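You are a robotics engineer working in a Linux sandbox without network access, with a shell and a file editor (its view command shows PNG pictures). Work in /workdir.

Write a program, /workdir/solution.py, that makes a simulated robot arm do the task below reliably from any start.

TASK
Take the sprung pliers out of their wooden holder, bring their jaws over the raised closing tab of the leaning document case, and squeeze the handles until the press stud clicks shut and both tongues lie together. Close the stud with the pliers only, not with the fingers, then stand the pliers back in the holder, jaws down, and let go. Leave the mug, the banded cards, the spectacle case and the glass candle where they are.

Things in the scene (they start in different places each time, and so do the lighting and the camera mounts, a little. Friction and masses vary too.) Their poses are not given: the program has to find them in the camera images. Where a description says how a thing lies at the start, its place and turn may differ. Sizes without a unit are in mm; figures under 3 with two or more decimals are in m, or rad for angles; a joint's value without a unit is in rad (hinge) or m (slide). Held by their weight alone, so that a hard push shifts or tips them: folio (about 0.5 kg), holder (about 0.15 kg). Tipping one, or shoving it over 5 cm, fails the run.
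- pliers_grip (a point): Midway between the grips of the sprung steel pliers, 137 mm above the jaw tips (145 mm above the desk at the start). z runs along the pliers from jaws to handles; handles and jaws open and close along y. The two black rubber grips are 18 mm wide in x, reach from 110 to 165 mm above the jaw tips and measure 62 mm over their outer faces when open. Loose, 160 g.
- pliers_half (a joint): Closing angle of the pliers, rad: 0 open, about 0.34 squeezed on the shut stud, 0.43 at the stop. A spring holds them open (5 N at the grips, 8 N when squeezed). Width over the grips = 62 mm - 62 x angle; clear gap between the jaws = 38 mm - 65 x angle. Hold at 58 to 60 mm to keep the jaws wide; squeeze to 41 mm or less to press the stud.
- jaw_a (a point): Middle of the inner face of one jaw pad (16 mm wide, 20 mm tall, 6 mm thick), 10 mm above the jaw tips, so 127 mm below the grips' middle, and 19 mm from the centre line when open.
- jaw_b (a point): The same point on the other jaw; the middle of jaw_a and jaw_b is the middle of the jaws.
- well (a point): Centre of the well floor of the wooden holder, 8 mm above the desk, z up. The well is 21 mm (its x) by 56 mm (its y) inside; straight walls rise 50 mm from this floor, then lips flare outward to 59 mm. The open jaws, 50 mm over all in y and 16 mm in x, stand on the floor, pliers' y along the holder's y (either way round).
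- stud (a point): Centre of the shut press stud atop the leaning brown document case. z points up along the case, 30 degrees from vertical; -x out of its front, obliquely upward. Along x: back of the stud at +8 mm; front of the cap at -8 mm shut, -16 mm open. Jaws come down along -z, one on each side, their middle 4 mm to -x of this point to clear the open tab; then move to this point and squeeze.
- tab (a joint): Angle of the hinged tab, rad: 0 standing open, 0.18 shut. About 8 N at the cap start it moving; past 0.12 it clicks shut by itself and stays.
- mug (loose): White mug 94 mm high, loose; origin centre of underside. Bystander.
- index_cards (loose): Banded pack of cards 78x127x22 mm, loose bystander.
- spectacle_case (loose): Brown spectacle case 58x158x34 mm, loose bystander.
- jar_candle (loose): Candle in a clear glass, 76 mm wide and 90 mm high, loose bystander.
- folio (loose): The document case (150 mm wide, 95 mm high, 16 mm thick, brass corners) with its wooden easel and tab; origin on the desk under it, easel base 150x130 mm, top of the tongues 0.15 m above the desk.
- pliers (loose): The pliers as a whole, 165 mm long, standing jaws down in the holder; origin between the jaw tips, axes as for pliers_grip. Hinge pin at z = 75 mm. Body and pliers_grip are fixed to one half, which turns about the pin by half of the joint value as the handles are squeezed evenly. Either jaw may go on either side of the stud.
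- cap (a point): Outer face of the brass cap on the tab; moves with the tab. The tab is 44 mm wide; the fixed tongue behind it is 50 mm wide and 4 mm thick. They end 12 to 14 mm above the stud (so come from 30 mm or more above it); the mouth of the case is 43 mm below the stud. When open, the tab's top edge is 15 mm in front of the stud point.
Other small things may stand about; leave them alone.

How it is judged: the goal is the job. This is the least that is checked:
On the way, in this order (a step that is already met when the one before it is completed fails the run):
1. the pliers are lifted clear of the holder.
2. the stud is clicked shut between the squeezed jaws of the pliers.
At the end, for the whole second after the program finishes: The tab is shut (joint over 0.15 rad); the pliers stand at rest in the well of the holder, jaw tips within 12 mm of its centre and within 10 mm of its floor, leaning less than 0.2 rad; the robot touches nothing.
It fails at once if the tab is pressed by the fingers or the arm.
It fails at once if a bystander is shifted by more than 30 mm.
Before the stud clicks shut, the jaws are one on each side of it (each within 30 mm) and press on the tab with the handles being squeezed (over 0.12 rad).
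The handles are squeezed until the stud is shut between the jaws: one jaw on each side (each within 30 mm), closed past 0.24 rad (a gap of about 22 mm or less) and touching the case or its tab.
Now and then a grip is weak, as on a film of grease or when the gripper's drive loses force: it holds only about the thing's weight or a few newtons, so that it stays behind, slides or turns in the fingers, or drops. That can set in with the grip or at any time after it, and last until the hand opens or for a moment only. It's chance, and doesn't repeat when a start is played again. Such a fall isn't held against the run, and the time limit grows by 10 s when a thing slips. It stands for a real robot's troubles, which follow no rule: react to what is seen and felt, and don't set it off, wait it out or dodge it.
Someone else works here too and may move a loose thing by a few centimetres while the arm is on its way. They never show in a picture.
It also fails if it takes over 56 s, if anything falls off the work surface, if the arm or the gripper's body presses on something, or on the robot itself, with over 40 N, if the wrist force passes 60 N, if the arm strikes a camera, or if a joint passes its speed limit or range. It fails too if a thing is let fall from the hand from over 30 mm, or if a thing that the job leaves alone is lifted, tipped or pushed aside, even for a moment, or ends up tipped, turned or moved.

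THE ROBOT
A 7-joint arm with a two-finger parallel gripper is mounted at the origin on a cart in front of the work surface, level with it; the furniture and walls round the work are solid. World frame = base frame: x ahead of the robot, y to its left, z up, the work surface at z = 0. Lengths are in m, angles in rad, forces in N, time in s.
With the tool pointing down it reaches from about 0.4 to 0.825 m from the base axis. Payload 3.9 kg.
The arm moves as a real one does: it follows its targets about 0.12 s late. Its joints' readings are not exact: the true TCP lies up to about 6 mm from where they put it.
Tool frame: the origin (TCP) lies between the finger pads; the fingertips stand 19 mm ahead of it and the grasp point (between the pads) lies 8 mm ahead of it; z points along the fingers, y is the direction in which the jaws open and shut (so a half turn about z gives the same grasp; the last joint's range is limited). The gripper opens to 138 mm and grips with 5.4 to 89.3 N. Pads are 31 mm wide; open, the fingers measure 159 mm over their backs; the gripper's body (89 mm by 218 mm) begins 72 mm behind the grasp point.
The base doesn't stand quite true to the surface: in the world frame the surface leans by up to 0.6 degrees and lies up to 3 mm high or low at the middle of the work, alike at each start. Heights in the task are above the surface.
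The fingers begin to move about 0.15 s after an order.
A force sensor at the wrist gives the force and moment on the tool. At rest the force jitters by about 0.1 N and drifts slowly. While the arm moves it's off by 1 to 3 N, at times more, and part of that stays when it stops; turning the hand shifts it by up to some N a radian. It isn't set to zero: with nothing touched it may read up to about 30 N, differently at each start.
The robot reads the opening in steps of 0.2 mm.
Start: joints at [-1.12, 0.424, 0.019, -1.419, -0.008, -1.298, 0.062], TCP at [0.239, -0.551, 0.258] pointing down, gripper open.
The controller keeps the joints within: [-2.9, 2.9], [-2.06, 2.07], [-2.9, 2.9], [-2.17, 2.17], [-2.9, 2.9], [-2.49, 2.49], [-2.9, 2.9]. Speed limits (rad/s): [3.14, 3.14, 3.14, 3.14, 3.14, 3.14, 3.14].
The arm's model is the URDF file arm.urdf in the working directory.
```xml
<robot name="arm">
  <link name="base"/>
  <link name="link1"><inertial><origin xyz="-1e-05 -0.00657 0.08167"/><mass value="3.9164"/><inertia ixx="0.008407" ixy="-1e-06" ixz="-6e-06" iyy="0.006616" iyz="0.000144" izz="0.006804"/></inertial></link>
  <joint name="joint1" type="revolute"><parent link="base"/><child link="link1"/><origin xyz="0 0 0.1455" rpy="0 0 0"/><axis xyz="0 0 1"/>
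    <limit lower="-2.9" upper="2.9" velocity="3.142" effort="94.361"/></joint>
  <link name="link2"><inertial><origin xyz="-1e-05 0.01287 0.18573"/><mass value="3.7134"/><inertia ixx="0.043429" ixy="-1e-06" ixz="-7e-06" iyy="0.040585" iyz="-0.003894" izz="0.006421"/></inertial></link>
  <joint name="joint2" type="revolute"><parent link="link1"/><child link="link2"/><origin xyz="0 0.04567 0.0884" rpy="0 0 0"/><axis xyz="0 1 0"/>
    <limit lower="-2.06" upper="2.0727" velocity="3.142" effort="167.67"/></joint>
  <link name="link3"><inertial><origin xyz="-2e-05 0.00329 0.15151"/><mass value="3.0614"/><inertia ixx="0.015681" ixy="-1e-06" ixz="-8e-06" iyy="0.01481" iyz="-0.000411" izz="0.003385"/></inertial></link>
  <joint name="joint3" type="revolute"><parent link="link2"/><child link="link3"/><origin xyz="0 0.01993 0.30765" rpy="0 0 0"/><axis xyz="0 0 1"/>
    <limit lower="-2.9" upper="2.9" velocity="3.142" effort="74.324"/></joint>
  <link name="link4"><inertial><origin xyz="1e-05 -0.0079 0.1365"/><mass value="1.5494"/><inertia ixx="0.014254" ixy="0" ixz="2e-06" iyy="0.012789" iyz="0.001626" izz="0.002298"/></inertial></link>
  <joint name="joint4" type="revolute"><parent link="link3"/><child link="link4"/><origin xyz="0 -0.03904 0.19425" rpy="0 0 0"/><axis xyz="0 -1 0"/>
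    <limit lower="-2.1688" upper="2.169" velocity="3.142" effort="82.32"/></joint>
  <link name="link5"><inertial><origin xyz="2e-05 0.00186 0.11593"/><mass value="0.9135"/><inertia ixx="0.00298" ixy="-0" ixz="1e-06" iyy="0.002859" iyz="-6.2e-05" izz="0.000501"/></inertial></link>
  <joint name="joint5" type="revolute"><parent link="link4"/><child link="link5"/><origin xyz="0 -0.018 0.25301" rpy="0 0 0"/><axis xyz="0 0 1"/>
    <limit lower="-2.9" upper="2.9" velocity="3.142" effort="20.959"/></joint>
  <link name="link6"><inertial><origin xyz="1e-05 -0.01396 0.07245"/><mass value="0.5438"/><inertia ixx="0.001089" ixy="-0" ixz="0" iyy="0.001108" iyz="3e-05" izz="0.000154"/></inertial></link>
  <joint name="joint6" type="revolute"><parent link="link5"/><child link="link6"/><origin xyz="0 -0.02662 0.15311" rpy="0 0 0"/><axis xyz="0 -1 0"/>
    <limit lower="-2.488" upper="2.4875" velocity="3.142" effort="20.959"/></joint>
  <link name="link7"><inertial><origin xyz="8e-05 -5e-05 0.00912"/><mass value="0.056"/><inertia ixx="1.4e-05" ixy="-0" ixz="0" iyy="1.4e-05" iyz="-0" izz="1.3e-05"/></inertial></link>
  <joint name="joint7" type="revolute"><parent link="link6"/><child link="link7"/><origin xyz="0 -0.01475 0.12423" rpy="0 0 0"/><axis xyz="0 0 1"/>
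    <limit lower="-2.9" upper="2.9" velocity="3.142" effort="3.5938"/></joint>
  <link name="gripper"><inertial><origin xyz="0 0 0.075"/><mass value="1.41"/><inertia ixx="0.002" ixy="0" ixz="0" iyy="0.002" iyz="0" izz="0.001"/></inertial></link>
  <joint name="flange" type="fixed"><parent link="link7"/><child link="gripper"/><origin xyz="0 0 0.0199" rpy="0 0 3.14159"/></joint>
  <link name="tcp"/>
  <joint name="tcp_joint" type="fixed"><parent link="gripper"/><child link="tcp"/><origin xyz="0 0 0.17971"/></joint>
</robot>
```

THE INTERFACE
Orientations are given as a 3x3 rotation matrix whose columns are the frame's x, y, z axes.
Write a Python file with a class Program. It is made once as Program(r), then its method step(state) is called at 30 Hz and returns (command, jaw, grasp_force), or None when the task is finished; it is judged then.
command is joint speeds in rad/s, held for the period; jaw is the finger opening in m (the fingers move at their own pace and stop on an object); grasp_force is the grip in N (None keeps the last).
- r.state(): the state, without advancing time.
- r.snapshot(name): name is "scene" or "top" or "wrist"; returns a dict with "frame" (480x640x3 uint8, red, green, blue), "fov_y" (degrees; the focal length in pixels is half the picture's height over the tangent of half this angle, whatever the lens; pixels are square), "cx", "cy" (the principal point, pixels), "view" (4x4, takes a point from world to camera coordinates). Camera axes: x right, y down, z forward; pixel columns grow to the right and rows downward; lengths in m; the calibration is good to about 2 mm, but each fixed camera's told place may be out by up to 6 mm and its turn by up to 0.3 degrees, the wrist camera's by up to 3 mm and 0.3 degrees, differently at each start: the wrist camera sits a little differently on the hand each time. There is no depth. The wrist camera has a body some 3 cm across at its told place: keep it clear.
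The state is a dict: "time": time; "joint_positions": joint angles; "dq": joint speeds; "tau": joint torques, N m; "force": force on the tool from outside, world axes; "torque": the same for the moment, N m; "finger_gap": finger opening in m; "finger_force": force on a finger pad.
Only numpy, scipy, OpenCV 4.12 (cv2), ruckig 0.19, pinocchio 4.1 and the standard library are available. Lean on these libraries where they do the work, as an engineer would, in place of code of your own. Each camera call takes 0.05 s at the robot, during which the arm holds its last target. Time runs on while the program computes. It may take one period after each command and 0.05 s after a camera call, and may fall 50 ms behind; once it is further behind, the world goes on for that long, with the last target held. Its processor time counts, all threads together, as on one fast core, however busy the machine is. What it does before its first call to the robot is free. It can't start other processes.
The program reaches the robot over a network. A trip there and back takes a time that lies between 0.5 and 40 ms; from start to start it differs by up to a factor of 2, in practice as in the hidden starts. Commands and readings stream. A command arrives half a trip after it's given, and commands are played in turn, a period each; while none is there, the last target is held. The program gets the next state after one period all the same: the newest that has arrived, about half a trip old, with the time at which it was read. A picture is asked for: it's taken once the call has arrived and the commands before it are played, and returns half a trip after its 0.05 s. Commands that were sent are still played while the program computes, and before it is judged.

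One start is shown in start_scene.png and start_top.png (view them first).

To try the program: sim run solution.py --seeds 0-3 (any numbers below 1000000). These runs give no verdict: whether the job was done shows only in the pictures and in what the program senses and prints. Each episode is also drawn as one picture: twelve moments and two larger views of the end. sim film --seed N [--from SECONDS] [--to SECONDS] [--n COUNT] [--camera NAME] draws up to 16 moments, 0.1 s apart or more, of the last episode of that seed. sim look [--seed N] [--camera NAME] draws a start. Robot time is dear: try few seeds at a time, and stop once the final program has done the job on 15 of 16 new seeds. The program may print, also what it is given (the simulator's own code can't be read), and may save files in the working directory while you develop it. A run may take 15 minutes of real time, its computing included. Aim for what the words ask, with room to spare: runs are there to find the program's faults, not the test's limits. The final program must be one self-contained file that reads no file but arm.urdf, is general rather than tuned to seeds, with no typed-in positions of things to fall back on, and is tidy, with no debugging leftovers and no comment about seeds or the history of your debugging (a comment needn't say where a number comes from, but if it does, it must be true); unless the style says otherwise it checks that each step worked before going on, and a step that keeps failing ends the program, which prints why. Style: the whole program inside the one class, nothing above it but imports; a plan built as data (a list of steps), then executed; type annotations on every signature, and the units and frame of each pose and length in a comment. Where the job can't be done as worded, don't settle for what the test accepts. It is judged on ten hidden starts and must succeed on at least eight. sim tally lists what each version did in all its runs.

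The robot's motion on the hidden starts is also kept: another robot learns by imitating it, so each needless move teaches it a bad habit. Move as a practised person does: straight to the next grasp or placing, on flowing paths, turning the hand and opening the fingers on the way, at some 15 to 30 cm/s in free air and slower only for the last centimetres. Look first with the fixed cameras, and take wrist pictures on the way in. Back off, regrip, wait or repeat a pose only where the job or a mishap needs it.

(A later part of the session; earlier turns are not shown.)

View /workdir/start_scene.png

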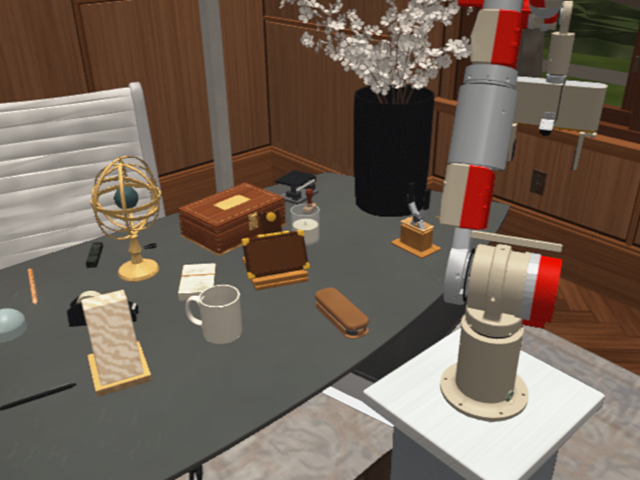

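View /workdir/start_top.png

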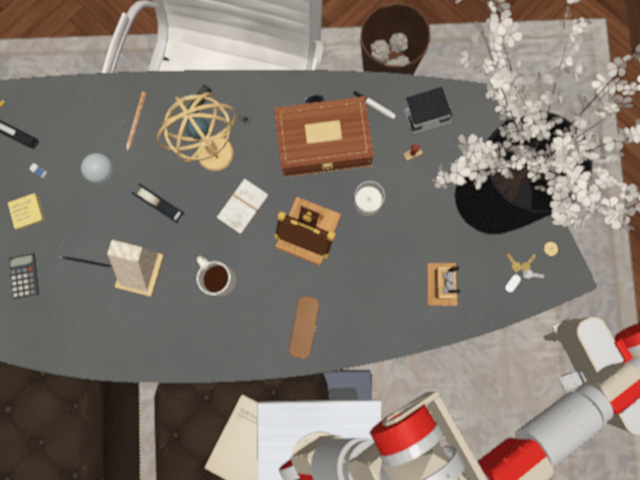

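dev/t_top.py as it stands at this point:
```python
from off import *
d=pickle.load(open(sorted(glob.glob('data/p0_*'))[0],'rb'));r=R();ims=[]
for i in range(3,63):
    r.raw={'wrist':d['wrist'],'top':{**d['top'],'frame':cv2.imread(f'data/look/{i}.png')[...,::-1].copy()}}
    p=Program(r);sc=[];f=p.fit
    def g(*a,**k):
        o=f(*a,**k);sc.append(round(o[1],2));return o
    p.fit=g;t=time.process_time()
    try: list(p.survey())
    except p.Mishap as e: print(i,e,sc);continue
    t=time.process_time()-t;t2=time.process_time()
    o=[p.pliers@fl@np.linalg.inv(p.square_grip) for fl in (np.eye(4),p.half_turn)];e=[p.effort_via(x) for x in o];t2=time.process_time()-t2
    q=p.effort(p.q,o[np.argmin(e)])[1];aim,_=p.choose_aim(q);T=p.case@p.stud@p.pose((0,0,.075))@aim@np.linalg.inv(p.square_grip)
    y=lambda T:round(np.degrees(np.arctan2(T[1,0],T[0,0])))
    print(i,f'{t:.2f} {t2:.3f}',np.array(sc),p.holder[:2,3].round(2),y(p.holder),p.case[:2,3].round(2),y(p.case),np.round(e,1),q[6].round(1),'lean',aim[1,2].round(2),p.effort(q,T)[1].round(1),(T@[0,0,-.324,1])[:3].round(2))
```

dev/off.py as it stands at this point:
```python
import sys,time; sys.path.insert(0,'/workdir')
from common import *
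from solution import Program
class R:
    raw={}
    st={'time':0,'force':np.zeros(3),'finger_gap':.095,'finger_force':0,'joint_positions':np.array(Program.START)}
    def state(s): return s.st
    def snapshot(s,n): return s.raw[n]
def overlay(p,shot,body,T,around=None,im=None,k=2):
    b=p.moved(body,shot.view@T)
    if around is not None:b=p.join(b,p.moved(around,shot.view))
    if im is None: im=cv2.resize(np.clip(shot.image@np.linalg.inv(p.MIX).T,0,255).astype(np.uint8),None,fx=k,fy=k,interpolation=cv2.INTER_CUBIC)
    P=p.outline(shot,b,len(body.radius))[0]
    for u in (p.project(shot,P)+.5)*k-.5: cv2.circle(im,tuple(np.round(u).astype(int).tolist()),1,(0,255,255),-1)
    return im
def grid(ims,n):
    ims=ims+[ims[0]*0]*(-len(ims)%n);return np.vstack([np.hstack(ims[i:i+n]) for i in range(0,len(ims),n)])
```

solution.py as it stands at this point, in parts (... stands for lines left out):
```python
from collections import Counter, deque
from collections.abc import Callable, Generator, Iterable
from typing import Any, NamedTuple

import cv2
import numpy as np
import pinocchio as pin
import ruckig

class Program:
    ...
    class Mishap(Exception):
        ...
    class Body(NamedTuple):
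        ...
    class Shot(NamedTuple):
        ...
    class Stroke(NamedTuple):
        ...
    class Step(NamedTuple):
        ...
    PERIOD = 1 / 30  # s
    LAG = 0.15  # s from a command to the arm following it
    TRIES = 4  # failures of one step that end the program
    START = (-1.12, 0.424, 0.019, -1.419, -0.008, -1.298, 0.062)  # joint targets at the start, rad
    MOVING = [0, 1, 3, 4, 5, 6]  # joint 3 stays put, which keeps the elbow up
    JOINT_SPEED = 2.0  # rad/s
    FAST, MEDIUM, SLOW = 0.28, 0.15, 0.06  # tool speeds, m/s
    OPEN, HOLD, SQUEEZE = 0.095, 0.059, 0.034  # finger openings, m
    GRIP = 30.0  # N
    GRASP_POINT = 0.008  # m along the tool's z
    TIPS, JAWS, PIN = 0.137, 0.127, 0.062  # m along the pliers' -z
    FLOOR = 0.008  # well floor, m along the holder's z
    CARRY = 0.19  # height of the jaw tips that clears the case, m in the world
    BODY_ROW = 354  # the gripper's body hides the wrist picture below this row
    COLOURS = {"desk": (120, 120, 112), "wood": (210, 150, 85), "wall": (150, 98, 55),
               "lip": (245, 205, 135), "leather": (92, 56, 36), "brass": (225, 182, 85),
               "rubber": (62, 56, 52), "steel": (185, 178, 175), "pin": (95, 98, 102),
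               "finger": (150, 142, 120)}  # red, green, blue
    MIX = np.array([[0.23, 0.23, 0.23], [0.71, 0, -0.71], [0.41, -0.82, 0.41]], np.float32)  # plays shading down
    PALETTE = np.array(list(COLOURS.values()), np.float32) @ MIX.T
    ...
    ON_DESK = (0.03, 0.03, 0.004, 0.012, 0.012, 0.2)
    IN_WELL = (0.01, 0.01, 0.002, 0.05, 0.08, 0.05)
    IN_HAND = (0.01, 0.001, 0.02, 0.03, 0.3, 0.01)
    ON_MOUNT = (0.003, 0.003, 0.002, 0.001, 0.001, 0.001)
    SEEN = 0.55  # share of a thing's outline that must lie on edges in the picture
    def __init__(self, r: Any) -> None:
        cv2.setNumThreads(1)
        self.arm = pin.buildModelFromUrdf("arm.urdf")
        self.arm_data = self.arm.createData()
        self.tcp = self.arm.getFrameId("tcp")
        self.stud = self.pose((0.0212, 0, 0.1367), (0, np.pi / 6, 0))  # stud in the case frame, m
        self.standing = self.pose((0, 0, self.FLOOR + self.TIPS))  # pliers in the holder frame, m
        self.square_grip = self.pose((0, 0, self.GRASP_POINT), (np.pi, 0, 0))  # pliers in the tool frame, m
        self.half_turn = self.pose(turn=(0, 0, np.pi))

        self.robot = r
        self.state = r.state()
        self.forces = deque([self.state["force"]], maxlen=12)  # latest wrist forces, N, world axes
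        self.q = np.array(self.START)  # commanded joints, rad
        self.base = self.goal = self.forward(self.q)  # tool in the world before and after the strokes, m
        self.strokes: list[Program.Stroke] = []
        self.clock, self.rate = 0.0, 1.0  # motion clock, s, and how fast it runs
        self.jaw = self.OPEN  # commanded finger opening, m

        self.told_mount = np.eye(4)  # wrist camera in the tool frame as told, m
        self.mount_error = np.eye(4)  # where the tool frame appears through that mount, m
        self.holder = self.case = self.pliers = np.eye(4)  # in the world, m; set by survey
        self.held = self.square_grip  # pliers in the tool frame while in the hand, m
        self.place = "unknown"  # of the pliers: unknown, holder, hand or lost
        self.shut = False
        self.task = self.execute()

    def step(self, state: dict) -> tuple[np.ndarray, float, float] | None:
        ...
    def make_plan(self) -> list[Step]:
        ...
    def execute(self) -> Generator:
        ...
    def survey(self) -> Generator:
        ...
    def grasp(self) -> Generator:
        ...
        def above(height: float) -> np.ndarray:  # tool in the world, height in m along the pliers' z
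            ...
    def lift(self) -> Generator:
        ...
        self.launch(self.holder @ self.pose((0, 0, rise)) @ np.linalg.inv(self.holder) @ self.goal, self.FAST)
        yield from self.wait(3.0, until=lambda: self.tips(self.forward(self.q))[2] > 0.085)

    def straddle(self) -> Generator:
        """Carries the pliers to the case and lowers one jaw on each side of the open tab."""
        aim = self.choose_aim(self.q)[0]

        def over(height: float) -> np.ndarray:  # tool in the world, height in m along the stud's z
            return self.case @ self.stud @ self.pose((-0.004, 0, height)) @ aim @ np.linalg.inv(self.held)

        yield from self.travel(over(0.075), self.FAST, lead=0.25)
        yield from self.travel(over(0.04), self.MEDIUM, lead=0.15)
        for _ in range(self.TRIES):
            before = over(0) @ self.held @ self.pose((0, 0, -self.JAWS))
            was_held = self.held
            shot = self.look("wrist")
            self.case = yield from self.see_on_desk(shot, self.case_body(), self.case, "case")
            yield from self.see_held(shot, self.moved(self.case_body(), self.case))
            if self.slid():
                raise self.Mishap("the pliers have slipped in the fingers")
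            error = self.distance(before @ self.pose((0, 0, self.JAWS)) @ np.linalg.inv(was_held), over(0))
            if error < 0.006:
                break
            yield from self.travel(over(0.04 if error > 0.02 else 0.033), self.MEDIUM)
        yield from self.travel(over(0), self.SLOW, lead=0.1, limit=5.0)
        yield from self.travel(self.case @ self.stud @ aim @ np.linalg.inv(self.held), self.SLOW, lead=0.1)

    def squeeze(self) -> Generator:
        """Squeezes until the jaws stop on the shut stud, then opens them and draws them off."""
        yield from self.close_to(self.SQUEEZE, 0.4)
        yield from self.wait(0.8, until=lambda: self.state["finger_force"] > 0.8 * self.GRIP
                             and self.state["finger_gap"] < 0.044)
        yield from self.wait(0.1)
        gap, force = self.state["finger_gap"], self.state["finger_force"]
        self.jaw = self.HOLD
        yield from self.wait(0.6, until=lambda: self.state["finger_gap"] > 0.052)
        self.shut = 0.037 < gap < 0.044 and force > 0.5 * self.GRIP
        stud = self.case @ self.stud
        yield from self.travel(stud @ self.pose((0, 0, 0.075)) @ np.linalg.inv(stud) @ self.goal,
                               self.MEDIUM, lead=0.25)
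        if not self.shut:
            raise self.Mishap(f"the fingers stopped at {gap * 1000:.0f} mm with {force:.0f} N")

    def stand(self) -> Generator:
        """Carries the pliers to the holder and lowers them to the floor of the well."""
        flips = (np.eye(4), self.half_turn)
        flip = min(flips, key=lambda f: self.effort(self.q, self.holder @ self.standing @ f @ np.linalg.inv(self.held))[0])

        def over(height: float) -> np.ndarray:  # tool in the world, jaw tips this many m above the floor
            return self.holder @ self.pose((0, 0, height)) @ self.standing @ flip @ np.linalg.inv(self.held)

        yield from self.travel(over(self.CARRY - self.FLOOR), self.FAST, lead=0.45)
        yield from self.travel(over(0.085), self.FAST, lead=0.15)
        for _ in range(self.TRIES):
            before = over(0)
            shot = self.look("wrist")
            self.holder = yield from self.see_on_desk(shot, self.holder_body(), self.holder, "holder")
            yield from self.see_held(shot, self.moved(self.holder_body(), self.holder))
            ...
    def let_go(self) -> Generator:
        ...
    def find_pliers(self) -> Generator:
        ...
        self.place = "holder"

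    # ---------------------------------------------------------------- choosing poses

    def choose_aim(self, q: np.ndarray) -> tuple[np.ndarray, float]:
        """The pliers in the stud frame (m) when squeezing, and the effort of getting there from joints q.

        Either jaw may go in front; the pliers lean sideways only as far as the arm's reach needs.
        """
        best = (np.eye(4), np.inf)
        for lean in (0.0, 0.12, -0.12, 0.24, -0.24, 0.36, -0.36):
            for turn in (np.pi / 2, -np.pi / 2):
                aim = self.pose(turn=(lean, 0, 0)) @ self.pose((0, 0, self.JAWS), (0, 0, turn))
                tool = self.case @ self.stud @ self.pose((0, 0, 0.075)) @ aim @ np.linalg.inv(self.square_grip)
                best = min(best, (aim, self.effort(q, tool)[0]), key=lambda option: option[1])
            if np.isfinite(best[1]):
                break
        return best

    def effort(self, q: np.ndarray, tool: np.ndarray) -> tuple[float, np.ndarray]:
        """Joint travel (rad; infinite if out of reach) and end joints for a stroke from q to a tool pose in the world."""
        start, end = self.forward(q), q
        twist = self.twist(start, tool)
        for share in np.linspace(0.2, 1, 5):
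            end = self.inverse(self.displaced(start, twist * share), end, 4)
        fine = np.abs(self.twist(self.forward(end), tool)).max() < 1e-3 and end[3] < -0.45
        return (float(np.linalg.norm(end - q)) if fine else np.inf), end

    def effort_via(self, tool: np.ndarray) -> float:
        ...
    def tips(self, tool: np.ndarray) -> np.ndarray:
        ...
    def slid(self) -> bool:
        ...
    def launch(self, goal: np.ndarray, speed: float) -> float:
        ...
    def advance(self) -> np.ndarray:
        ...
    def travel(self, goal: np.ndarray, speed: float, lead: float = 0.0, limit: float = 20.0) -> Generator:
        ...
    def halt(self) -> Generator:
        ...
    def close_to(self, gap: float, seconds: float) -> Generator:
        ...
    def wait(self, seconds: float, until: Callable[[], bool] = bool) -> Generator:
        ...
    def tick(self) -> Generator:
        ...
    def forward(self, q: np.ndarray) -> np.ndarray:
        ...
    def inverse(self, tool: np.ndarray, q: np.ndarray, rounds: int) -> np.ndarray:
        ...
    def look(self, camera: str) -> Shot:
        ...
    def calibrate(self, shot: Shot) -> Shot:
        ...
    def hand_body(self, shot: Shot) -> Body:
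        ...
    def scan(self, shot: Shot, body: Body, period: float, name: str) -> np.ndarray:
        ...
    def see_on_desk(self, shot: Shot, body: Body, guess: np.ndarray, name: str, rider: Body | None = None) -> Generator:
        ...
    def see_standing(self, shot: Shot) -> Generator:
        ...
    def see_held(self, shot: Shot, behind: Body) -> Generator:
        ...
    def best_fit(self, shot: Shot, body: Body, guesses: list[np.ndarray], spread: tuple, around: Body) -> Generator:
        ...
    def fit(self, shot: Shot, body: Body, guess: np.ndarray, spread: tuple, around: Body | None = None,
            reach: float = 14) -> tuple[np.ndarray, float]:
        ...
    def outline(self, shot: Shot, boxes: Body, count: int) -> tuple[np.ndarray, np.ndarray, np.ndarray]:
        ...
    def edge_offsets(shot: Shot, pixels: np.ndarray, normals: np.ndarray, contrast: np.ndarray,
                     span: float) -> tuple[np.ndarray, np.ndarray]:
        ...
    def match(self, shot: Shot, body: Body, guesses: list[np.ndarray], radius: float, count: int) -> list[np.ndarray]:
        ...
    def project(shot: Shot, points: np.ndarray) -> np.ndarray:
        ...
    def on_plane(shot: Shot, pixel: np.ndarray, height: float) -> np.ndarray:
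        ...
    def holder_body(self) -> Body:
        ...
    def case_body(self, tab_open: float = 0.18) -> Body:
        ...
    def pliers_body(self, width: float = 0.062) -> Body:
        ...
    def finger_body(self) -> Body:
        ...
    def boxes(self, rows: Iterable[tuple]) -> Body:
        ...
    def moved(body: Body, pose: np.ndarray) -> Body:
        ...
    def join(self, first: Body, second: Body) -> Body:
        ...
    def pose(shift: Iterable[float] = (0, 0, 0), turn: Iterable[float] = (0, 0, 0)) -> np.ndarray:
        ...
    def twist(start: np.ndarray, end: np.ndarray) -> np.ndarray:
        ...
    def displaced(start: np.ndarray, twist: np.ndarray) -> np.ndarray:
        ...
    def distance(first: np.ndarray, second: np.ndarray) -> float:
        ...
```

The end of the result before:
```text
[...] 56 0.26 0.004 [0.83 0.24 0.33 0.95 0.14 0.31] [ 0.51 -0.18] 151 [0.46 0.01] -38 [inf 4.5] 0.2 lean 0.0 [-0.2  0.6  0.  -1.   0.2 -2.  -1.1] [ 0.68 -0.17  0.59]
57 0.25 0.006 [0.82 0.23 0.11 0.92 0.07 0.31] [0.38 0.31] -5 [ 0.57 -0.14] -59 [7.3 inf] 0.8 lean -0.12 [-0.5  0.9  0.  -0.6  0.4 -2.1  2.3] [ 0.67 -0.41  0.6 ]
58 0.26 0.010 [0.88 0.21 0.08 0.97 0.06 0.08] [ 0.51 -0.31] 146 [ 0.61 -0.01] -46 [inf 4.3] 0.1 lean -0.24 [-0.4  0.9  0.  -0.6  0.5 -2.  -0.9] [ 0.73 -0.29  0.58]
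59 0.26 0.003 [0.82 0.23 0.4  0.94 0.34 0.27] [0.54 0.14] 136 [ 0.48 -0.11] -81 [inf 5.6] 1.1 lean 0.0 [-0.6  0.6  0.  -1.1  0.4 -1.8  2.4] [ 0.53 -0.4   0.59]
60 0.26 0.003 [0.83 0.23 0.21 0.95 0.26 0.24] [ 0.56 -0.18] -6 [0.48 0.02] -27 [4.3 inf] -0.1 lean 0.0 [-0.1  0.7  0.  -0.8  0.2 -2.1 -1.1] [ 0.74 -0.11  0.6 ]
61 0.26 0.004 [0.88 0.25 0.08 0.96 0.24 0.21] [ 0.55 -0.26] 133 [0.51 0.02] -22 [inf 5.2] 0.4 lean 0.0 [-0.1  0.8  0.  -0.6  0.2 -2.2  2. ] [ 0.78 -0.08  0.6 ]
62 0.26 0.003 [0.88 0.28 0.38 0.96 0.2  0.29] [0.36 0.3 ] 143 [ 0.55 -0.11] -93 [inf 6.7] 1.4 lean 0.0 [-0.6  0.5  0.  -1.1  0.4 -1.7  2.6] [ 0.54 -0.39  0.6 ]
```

```bash
cd /workdir; python3 - <<'E'
s=open('solution.py').read()
s=s.replace("""        def over(height: float) -> np.ndarray:  # tool in the world, height in m along the stud's z
            return self.case @ self.stud @ self.pose((-0.004, 0, height)) @ aim @ np.linalg.inv(self.held)

        yield from self.travel(over(0.075), self.FAST, lead=0.25)
""","""        def over(height: float) -> np.ndarray:
            return self.over_stud(aim, height) @ np.linalg.inv(self.held)

        yield from self.travel(over(0.075), self.FAST, lead=0.3)
""")
s=s.replace("""        stud = self.case @ self.stud
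        yield from self.travel(stud @ self.pose((0, 0, 0.075)) @ np.linalg.inv(stud) @ self.goal,
                               self.MEDIUM, lead=0.25)
""","""        for height in (0.04, 0.075):
            yield from self.travel(self.over_stud(self.aim, height, 0) @ np.linalg.inv(self.held), self.MEDIUM, lead=0.28)
""")
s=s.replace("aim = self.choose_aim(self.q)[0]\n","aim = self.aim = self.choose_aim(self.q)[0]\n")
s=s.replace("""        for lean in (0.0, 0.12, -0.12, 0.24, -0.24, 0.36, -0.36):
            for turn in (np.pi / 2, -np.pi / 2):
                aim = self.pose(turn=(lean, 0, 0)) @ self.pose((0, 0, self.JAWS), (0, 0, turn))
                tool = self.case @ self.stud @ self.pose((0, 0, 0.075)) @ aim @ np.linalg.inv(self.square_grip)
                best""","""        for ease in (0.0, 0.1, 0.2, 0.3, 0.4):
            for side, turn in product((ease, -ease), (np.pi / 2, -np.pi / 2)):
                aim = self.pose(turn=(side, -ease / 4, 0)) @ self.pose((0, 0, self.JAWS), (0, 0, turn))
                tool = self.over_stud(aim, 0.045) @ np.linalg.inv(self.square_grip)
                best""")
s=s.replace("the pliers lean sideways only as far as","the pliers lean off the stud's z only as far as")
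s=s.replace("""    def effort(self, q""","""    def over_stud(self, aim: np.ndarray, height: float, front: float = 0.004) -> np.ndarray:
        \"\"\"The pliers in the world (m), jaws height m along the stud's z and front m along its -x.

        Higher up they hang more upright, which spares the arm's reach.
        \"\"\"
        return self.case @ self.stud @ self.pose((-front, 0, height), (0, -5 * max(0.0, height - 0.045), 0)) @ aim

    def effort(self, q""")
s=s.replace("from typing","from itertools import product\nfrom typing")
s=s.replace("""        self.place = "unknown" ""","""        self.aim = np.eye(4)  # pliers in the stud frame when squeezing, m; set by straddle
        self.place = "unknown" """)
open('solution.py','w').write(s)
E
python3 dev/t_top.py | grep -v "lean 0.0" | cut -c1-3,45-
cat > dev/logged.py <<'E'
import sys,os,pickle,time,importlib; sys.path.insert(0,'/workdir')
import numpy as np, solution
importlib.reload(solution)
class Rec:
    def __init__(s,r,p): s.r=r;s.p=p
    def state(s): return s.r.state()
    def snapshot(s,n):
        x=s.r.snapshot(n);s.p.out(('shot',n,dict(x),s.p.state));return x
class Program(solution.Program):
    def __init__(s,r):
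        s.id=f'{os.getpid()}_{int(time.time()*1000)%10**8}';s.fh=open(f'/workdir/data/runs/{s.id}.pkl','wb');print('ID',s.id)
        super().__init__(Rec(r,s))
    def out(s,x): pickle.dump(x,s.fh);s.fh.flush()
    def fit(s,shot,body,guess,spread,around=None,reach=14):
        T,q=super().fit(shot,body,guess,spread,around,reach)
        s.out(('fit',tuple(body),guess,spread,None if around is None else tuple(around),T,q,shot.view,shot.tool));return T,q
    def step(s,st):
        t=time.process_time();o=super().step(st);g=s.task.gi_yieldfrom
        s.out(('st',st,s.q,s.jaw,g.__name__ if g else '',time.process_time()-t));return o
E
cat > dev/rep.py <<'E'
from off import *
import re,subprocess
def load(seed):
    i=open(f'data/runs/seed{seed}').read();f=open(f'data/runs/{i}.pkl','rb');L=[]
    while 1:
        try:L.append(pickle.load(f))
        except Exception:return L
def report(seed,pics=False,quiet=False):
    L=load(seed);p=Program(R());names={p.ON_DESK:'desk',p.IN_WELL:'well',p.IN_HAND:'hand',p.ON_MOUNT:'mount'};ims=[];cur=None;shots=[]
    for x in L:
        if x[0]=='shot':cur=[x,{}];shots.append(cur)
        if x[0]=='fit':
            k=names.get(x[3],'other')+str(len(x[1][0]));o=cur[1].get(k);cur[1][k]=(x,1) if o is None else (max(o[0],x,key=lambda y:y[6]),o[1]+1)
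    for (_,n,raw,st),F in shots[1:]:
        line=f"  {st['time']:5.1f} {n[0]}";im=None
        for k,(x,c) in F.items():
            T=x[5];rel=np.linalg.inv(x[8])@T@np.linalg.inv(p.square_grip) if k.startswith('hand') else np.linalg.inv(x[2])@T
            line+=f" | {k}x{c} {x[6]:.2f} {np.round(rel[:3,3]*1e3,1)} {np.round(np.degrees(pin.log3(rel[:3,:3])),1)}"
            if pics:
                fr=raw['frame'];sh=p.Shot(cv2.transform(fr.astype(np.float32),p.MIX),foc(raw),np.array([raw['cx'],raw['cy']]),x[7],x[8])
                im=overlay(p,sh,p.Body(*x[1]),T,None if x[4] is None else p.Body(*x[4]),im)
        if not quiet:print(re.sub(r'  +',' ',line))
        if pics: ims.append(cv2.resize(im if im is not None else raw['frame'],(1280,960))[80:760,280:920] if n=='wrist' and pics==1 else cv2.resize(im if im is not None else raw['frame'],(640,680 if pics==1 else 480),interpolation=cv2.INTER_AREA))
    S=[x for x in L if x[0]=='st'];t=np.array([x[1]['time'] for x in S]);g=lambda k:np.array([x[1][k] for x in S]);ph=[x[4] for x in S]
    ff=g('finger_force');print('  ',' '.join(f'{b}@{t[i]:.1f}' for i,(a,b) in enumerate(zip(['']+ph,ph)) if a!=b),'cpu',np.sort([x[5] for x in S])[-3:].round(3),'squeeze gap',g('finger_gap').min())
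    if pics:
        save('data/r0.png',grid(ims,3));P=np.array([fk(q)[:3,3] for q in g('joint_positions')])
        plot('data/r1.png',t,[('p',P),('v',np.linalg.norm(np.gradient(P,t+np.arange(len(t))*1e-6,axis=0),axis=1).clip(0,.6)),('dq',g('dq')),('F',g('force')-g('force')[0]),('ff',ff.clip(0,12)),('gap',np.c_[g('finger_gap'),[x[3] for x in S]].clip(0,.07)*1e3)],1500,190)
if __name__=='__main__':
    if sys.argv[1]=='run':
        o=subprocess.run(['sim','run',sys.argv[3] if len(sys.argv)>3 else 'dev/logged.py','--seeds',sys.argv[2]],capture_output=True,text=True);o=o.stdout+o.stderr
        for b in re.split(r'(?m)^(?=seed \d+:)',o):
            print(b.rstrip());m=re.search(r'seed (\d+):.*?ID (\S+)',b,re.S)
            if m: open(f'data/runs/seed{m[1]}','w').write(m[2]);report(m[1],quiet=len(sys.argv)>4)
    else: report(sys.argv[1],int(sys.argv[2]) if len(sys.argv)>2 else 1)
E
mkdir -p data/runs; python3 dev/rep.py run 4-6
```

```text
31 ] [ 0.49 -0.35] 117 [0.59 0.03] -41 [inf 4.9] 0.5 lean -0.1 [-0.2  0.9  0.  -0.5  0.4 -2.1 -0.9] [ 0.78 -0.19  0.6 ]
46 ] [ 0.46 -0.22] 134 [ 0.62 -0.04] -28 [inf 5.7] 0.4 lean -0.3 [-0.3  1.   0.  -0.3  0.4 -2.2  2. ] [ 0.78 -0.28  0.59]
50 ] [ 0.39 -0.21] 138 [ 0.6  -0.08] -42 [inf 5.9] 0.3 lean -0.1 [-0.3  1.   0.  -0.2  0.4 -2.3 -0.9] [ 0.77 -0.3   0.6 ]
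58 ] [ 0.51 -0.31] 146 [ 0.61 -0.01] -46 [inf 4.3] 0.1 lean -0.1 [-0.3  0.9  0.  -0.4  0.4 -2.1 -0.9] [ 0.77 -0.25  0.6 ]

seed 4: ran (14.39 s, 0.25 s of it while the program computed)
  peaks (forces smoothed over 0.04 s; joint_speed as a share of its limit): {'wrist_N': 7.49, 'joint_speed': 0.44}
  printed:
    ID 2388_22258810
    13.1 s: the stud is shut and the pliers stand in the holder.
 0.0 t | desk17x3 0.84 [ 1.3 -2.8 1.5] [-0.1 -0.1 -1.1] | desk12x3 0.98 [1.1 1.4 1.2] [-0.1 -0. 0.8]
 2.5 w | mount4x1 0.66 [-0.5 -0.3 -0.9] [-0. -0. -0.] | desk17x1 0.92 [-10.5 -5.6 -2.3] [-0.7 0.2 1.1] | well14x1 0.90 [-0.2 0. -0.8] [ 0. 0. -0.]
 5.9 w | desk12x1 0.86 [ 4.2 7.4 -1.3] [0.7 0.2 0.8] | hand14x1 0.65 [0.5 0.1 0.7] [ 0.4 -0.6 -0. ]
 6.4 w | desk12x1 0.91 [ 0.7 0.3 -0.4] [ 0.8 -0. -0.1] | hand14x1 0.68 [0.5 0.1 0.4] [ 0.3 -0.2 0. ]
 10.3 w | desk3x1 0.96 [ 4.4 7.5 -1.4] [-0.2 -0.1 -0.2] | hand14x1 0.76 [ 0.5 0. -1.5] [0.3 1.3 0.1]
 10.7 w | desk3x1 0.96 [-0. 0.2 -1.3] [-0.4 0.1 0. ] | hand14x1 0.77 [ 0.4 0.1 -1.7] [0.3 1.4 0.2]
 13.0 w | desk17x1 0.89 [ 0.1 0. -2.7] [-0.5 0.2 0.2] | well14x1 0.89 [-0.3 0.1 -0.9] [0.2 0. 0.1]
   survey@0.0 grasp@0.4 lift@3.9 straddle@4.4 squeeze@7.3 stand@8.7 let_go@12.0 @13.1 cpu [0.011 0.012 0.292] squeeze gap 0.040819999999999995
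seed 5: ran (17.43 s, 0.25 s of it while the program computed)
  peaks (forces smoothed over 0.04 s; joint_speed as a share of its limit): {'wrist_N': 7.37, 'joint_speed': 0.28}
  printed:
    ID 2389_22258829
    16.1 s: the stud is shut and the pliers stand in the holder.
 0.0 t | desk17x3 0.93 [ 1. -0.1 1.1] [-0.2 -0.1 3.3] | desk12x3 0.96 [-2.9 0.8 1.3] [ 0.2 -0.1 -4. ]
 4.1 w | mount4x1 0.59 [ 1.2 0.3 -1.5] [-0. -0. 0.] | desk17x1 0.94 [ 0.5 -3.4 -1.2] [-0.7 0. 0.4] | well14x1 0.95 [-0.2 0. -0.8] [ 0. 0.2 -0. ]
 8.3 w | desk12x1 0.92 [ 3. 2.5 -2.4] [ 0.5 -0.2 0.5] | hand14x1 0.83 [ 0.2 -0.1 -0.7] [ 0.2 -0.8 -0. ]
 13.3 w | desk3x1 1.00 [-0.3 9.1 -0.8] [-0.6 -0.1 -0. ] | hand14x1 0.70 [ 0.5 0.1 -0.1] [ 0.3 -1.1 -0. ]
 13.7 w | desk3x1 1.00 [ 0.1 0.2 -0.9] [-0.7 -0.3 0.1] | hand14x1 0.75 [ 0.5 0.2 -1. ] [ 0.3 -0.9 0.1]
 16.0 w | desk17x1 0.97 [-0.1 0.1 -1.4] [-0.7 -0. -0. ] | well14x1 0.93 [-0.1 0. -0.7] [-0.1 0.2 -0.1]
   survey@0.0 grasp@0.4 lift@5.5 straddle@6.0 squeeze@9.4 stand@10.8 let_go@15.1 @16.1 cpu [0.01  0.013 0.289] squeeze gap 0.040506
seed 6: ran (35.28 s, 0.23 s of it while the program computed)
  peaks (forces smoothed over 0.04 s; joint_speed as a share of its limit): {'wrist_N': 24.73, 'joint_speed': 0.28}
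  printed:
    ID 2390_22258843
    7.7 s: could not bring the jaws over the tab: something is in the way
    17.6 s: could not bring the jaws over the tab: something is in the way
    18.1 s: could not stand the pliers in the holder: something is in the way
    34.0 s: the stud is shut and the pliers stand in the holder.
seed 4 drawn, picture: /workdir/pics/film_8_4.png
seed 5 drawn, picture: /workdir/pics/film_8_5.png
seed 6 drawn, picture: /workdir/pics/film_8_6.png
3 run
 0.0 t | desk17x3 0.83 [2.2 0.1 1.4] [-0.2 0.1 -2.8] | desk12x3 0.94 [ 0.4 -4.2 0.9] [ 0.2 -0.4 2.2]
 3.6 w | mount4x1 0.80 [-1.4 0.4 -4.8] [-0. -0. -0.] | desk17x1 0.94 [-2.1 -6.3 -0.9] [-0.8 0. 0.2] | well14x1 0.94 [-0.2 0.1 -0.8] [-0. 0.1 -0.1]
 7.5 w | desk12x1 0.95 [ 2.1 2.9 -2.2] [ 0.5 -0.4 0.1] | hand14x1 0.86 [ 0.3 -0.1 -1.4] [0.2 0.3 0. ]
 10.0 w | desk3x1 0.93 [2.5 9.7 0.2] [-0.5 -0.3 -0.1] | hand14x1 0.88 [-0.2 0.1 0.7] [ 1.5 4.6 -0.2]
 10.6 w | desk3x1 1.00 [ 0.3 0.1 -1. ] [-0.8 -0.5 0. ] | hand14x1 0.88 [-0.3 0.1 0.8] [ 1.5 4.6 -0.3]
 12.9 w | desk17x1 0.87 [-0.1 0. -1.6] [-0.6 0.1 -0.1] | well14x1 0.91 [-0.3 0. -0.6] [ 0.3 -0.1 -0.4]
 13.4 w | mount4x1 0.79 [ 0. 0. -0.2] [-0. -0. -0.] | desk17x1 0.97 [-0.1 -0.1 -0.9] [-0.6 0. 0.1] | well14x1 0.91 [-0.4 0. -1. ] [ 0.2 -0.3 -0.3]
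 17.3 w | desk12x3 0.84 [ 7.6 -2.5 -2.5] [ 0.6 -0.5 0.3] | hand14x1 0.80 [ 0.9 -0.1 -1. ] [ 0.5 -0.3 0. ]
 20.3 w | desk3x1 0.99 [ 1.4 4.6 -0.9] [-0.6 -0.2 -0.2] | hand14x1 0.87 [ 1.1 0.2 -1.1] [ 0.6 -0.4 0.2]
 22.6 w | desk17x1 0.97 [-0.2 0.3 -1.4] [-0.6 -0.1 0.1] | well14x1 0.93 [-0.2 0.1 -0.7] [ 0.3 -0. 0. ]
 23.2 w | mount4x1 0.80 [ 0. 0. -0.] [-0. -0. -0.] | desk17x1 0.97 [-0. -0.2 -0.9] [-0.6 -0.1 0. ] | well14x1 0.93 [-0.3 0.1 -1. ] [ 0.2 -0.1 -0. ]
 26.8 w | desk12x1 0.93 [ 0.2 0.4 -2.7] [ 0.5 -0.5 -0.1] | hand14x1 0.88 [ 0.1 -0. -1. ] [0.4 0.3 0.1]
 31.2 w | desk3x1 1.00 [ 2.1 7.2 -0.9] [-0.6 -0.1 0.1] | hand14x1 0.85 [ 0.3 0.2 -1.4] [0.5 0.2 0.2]
 31.6 w | desk3x1 0.97 [ 0.1 0.2 -1.3] [-0.7 -0.1 -0.1] | hand14x1 0.85 [ 0.3 0.2 -1.5] [0.5 0.1 0.2]
 33.9 w | desk17x1 0.94 [ 0.1 0.1 -1.9] [-0.7 -0.4 0.1] | well14x1 0.92 [-0.1 0.1 -0.6] [ 0.1 -0.4 0.2]
   survey@0.0 grasp@0.4 lift@5.0 straddle@5.5 halt@7.7 stand@7.9 let_go@11.9 grasp@13.0 lift@14.8 straddle@15.3 halt@17.6 stand@17.8 halt@18.1 stand@18.3 let_go@21.6 grasp@22.7 lift@24.5 straddle@25.0 squeeze@27.9 stand@29.3 let_go@32.9 @34.0 cpu [0.013 0.018 0.288] squeeze gap 0.040506
```

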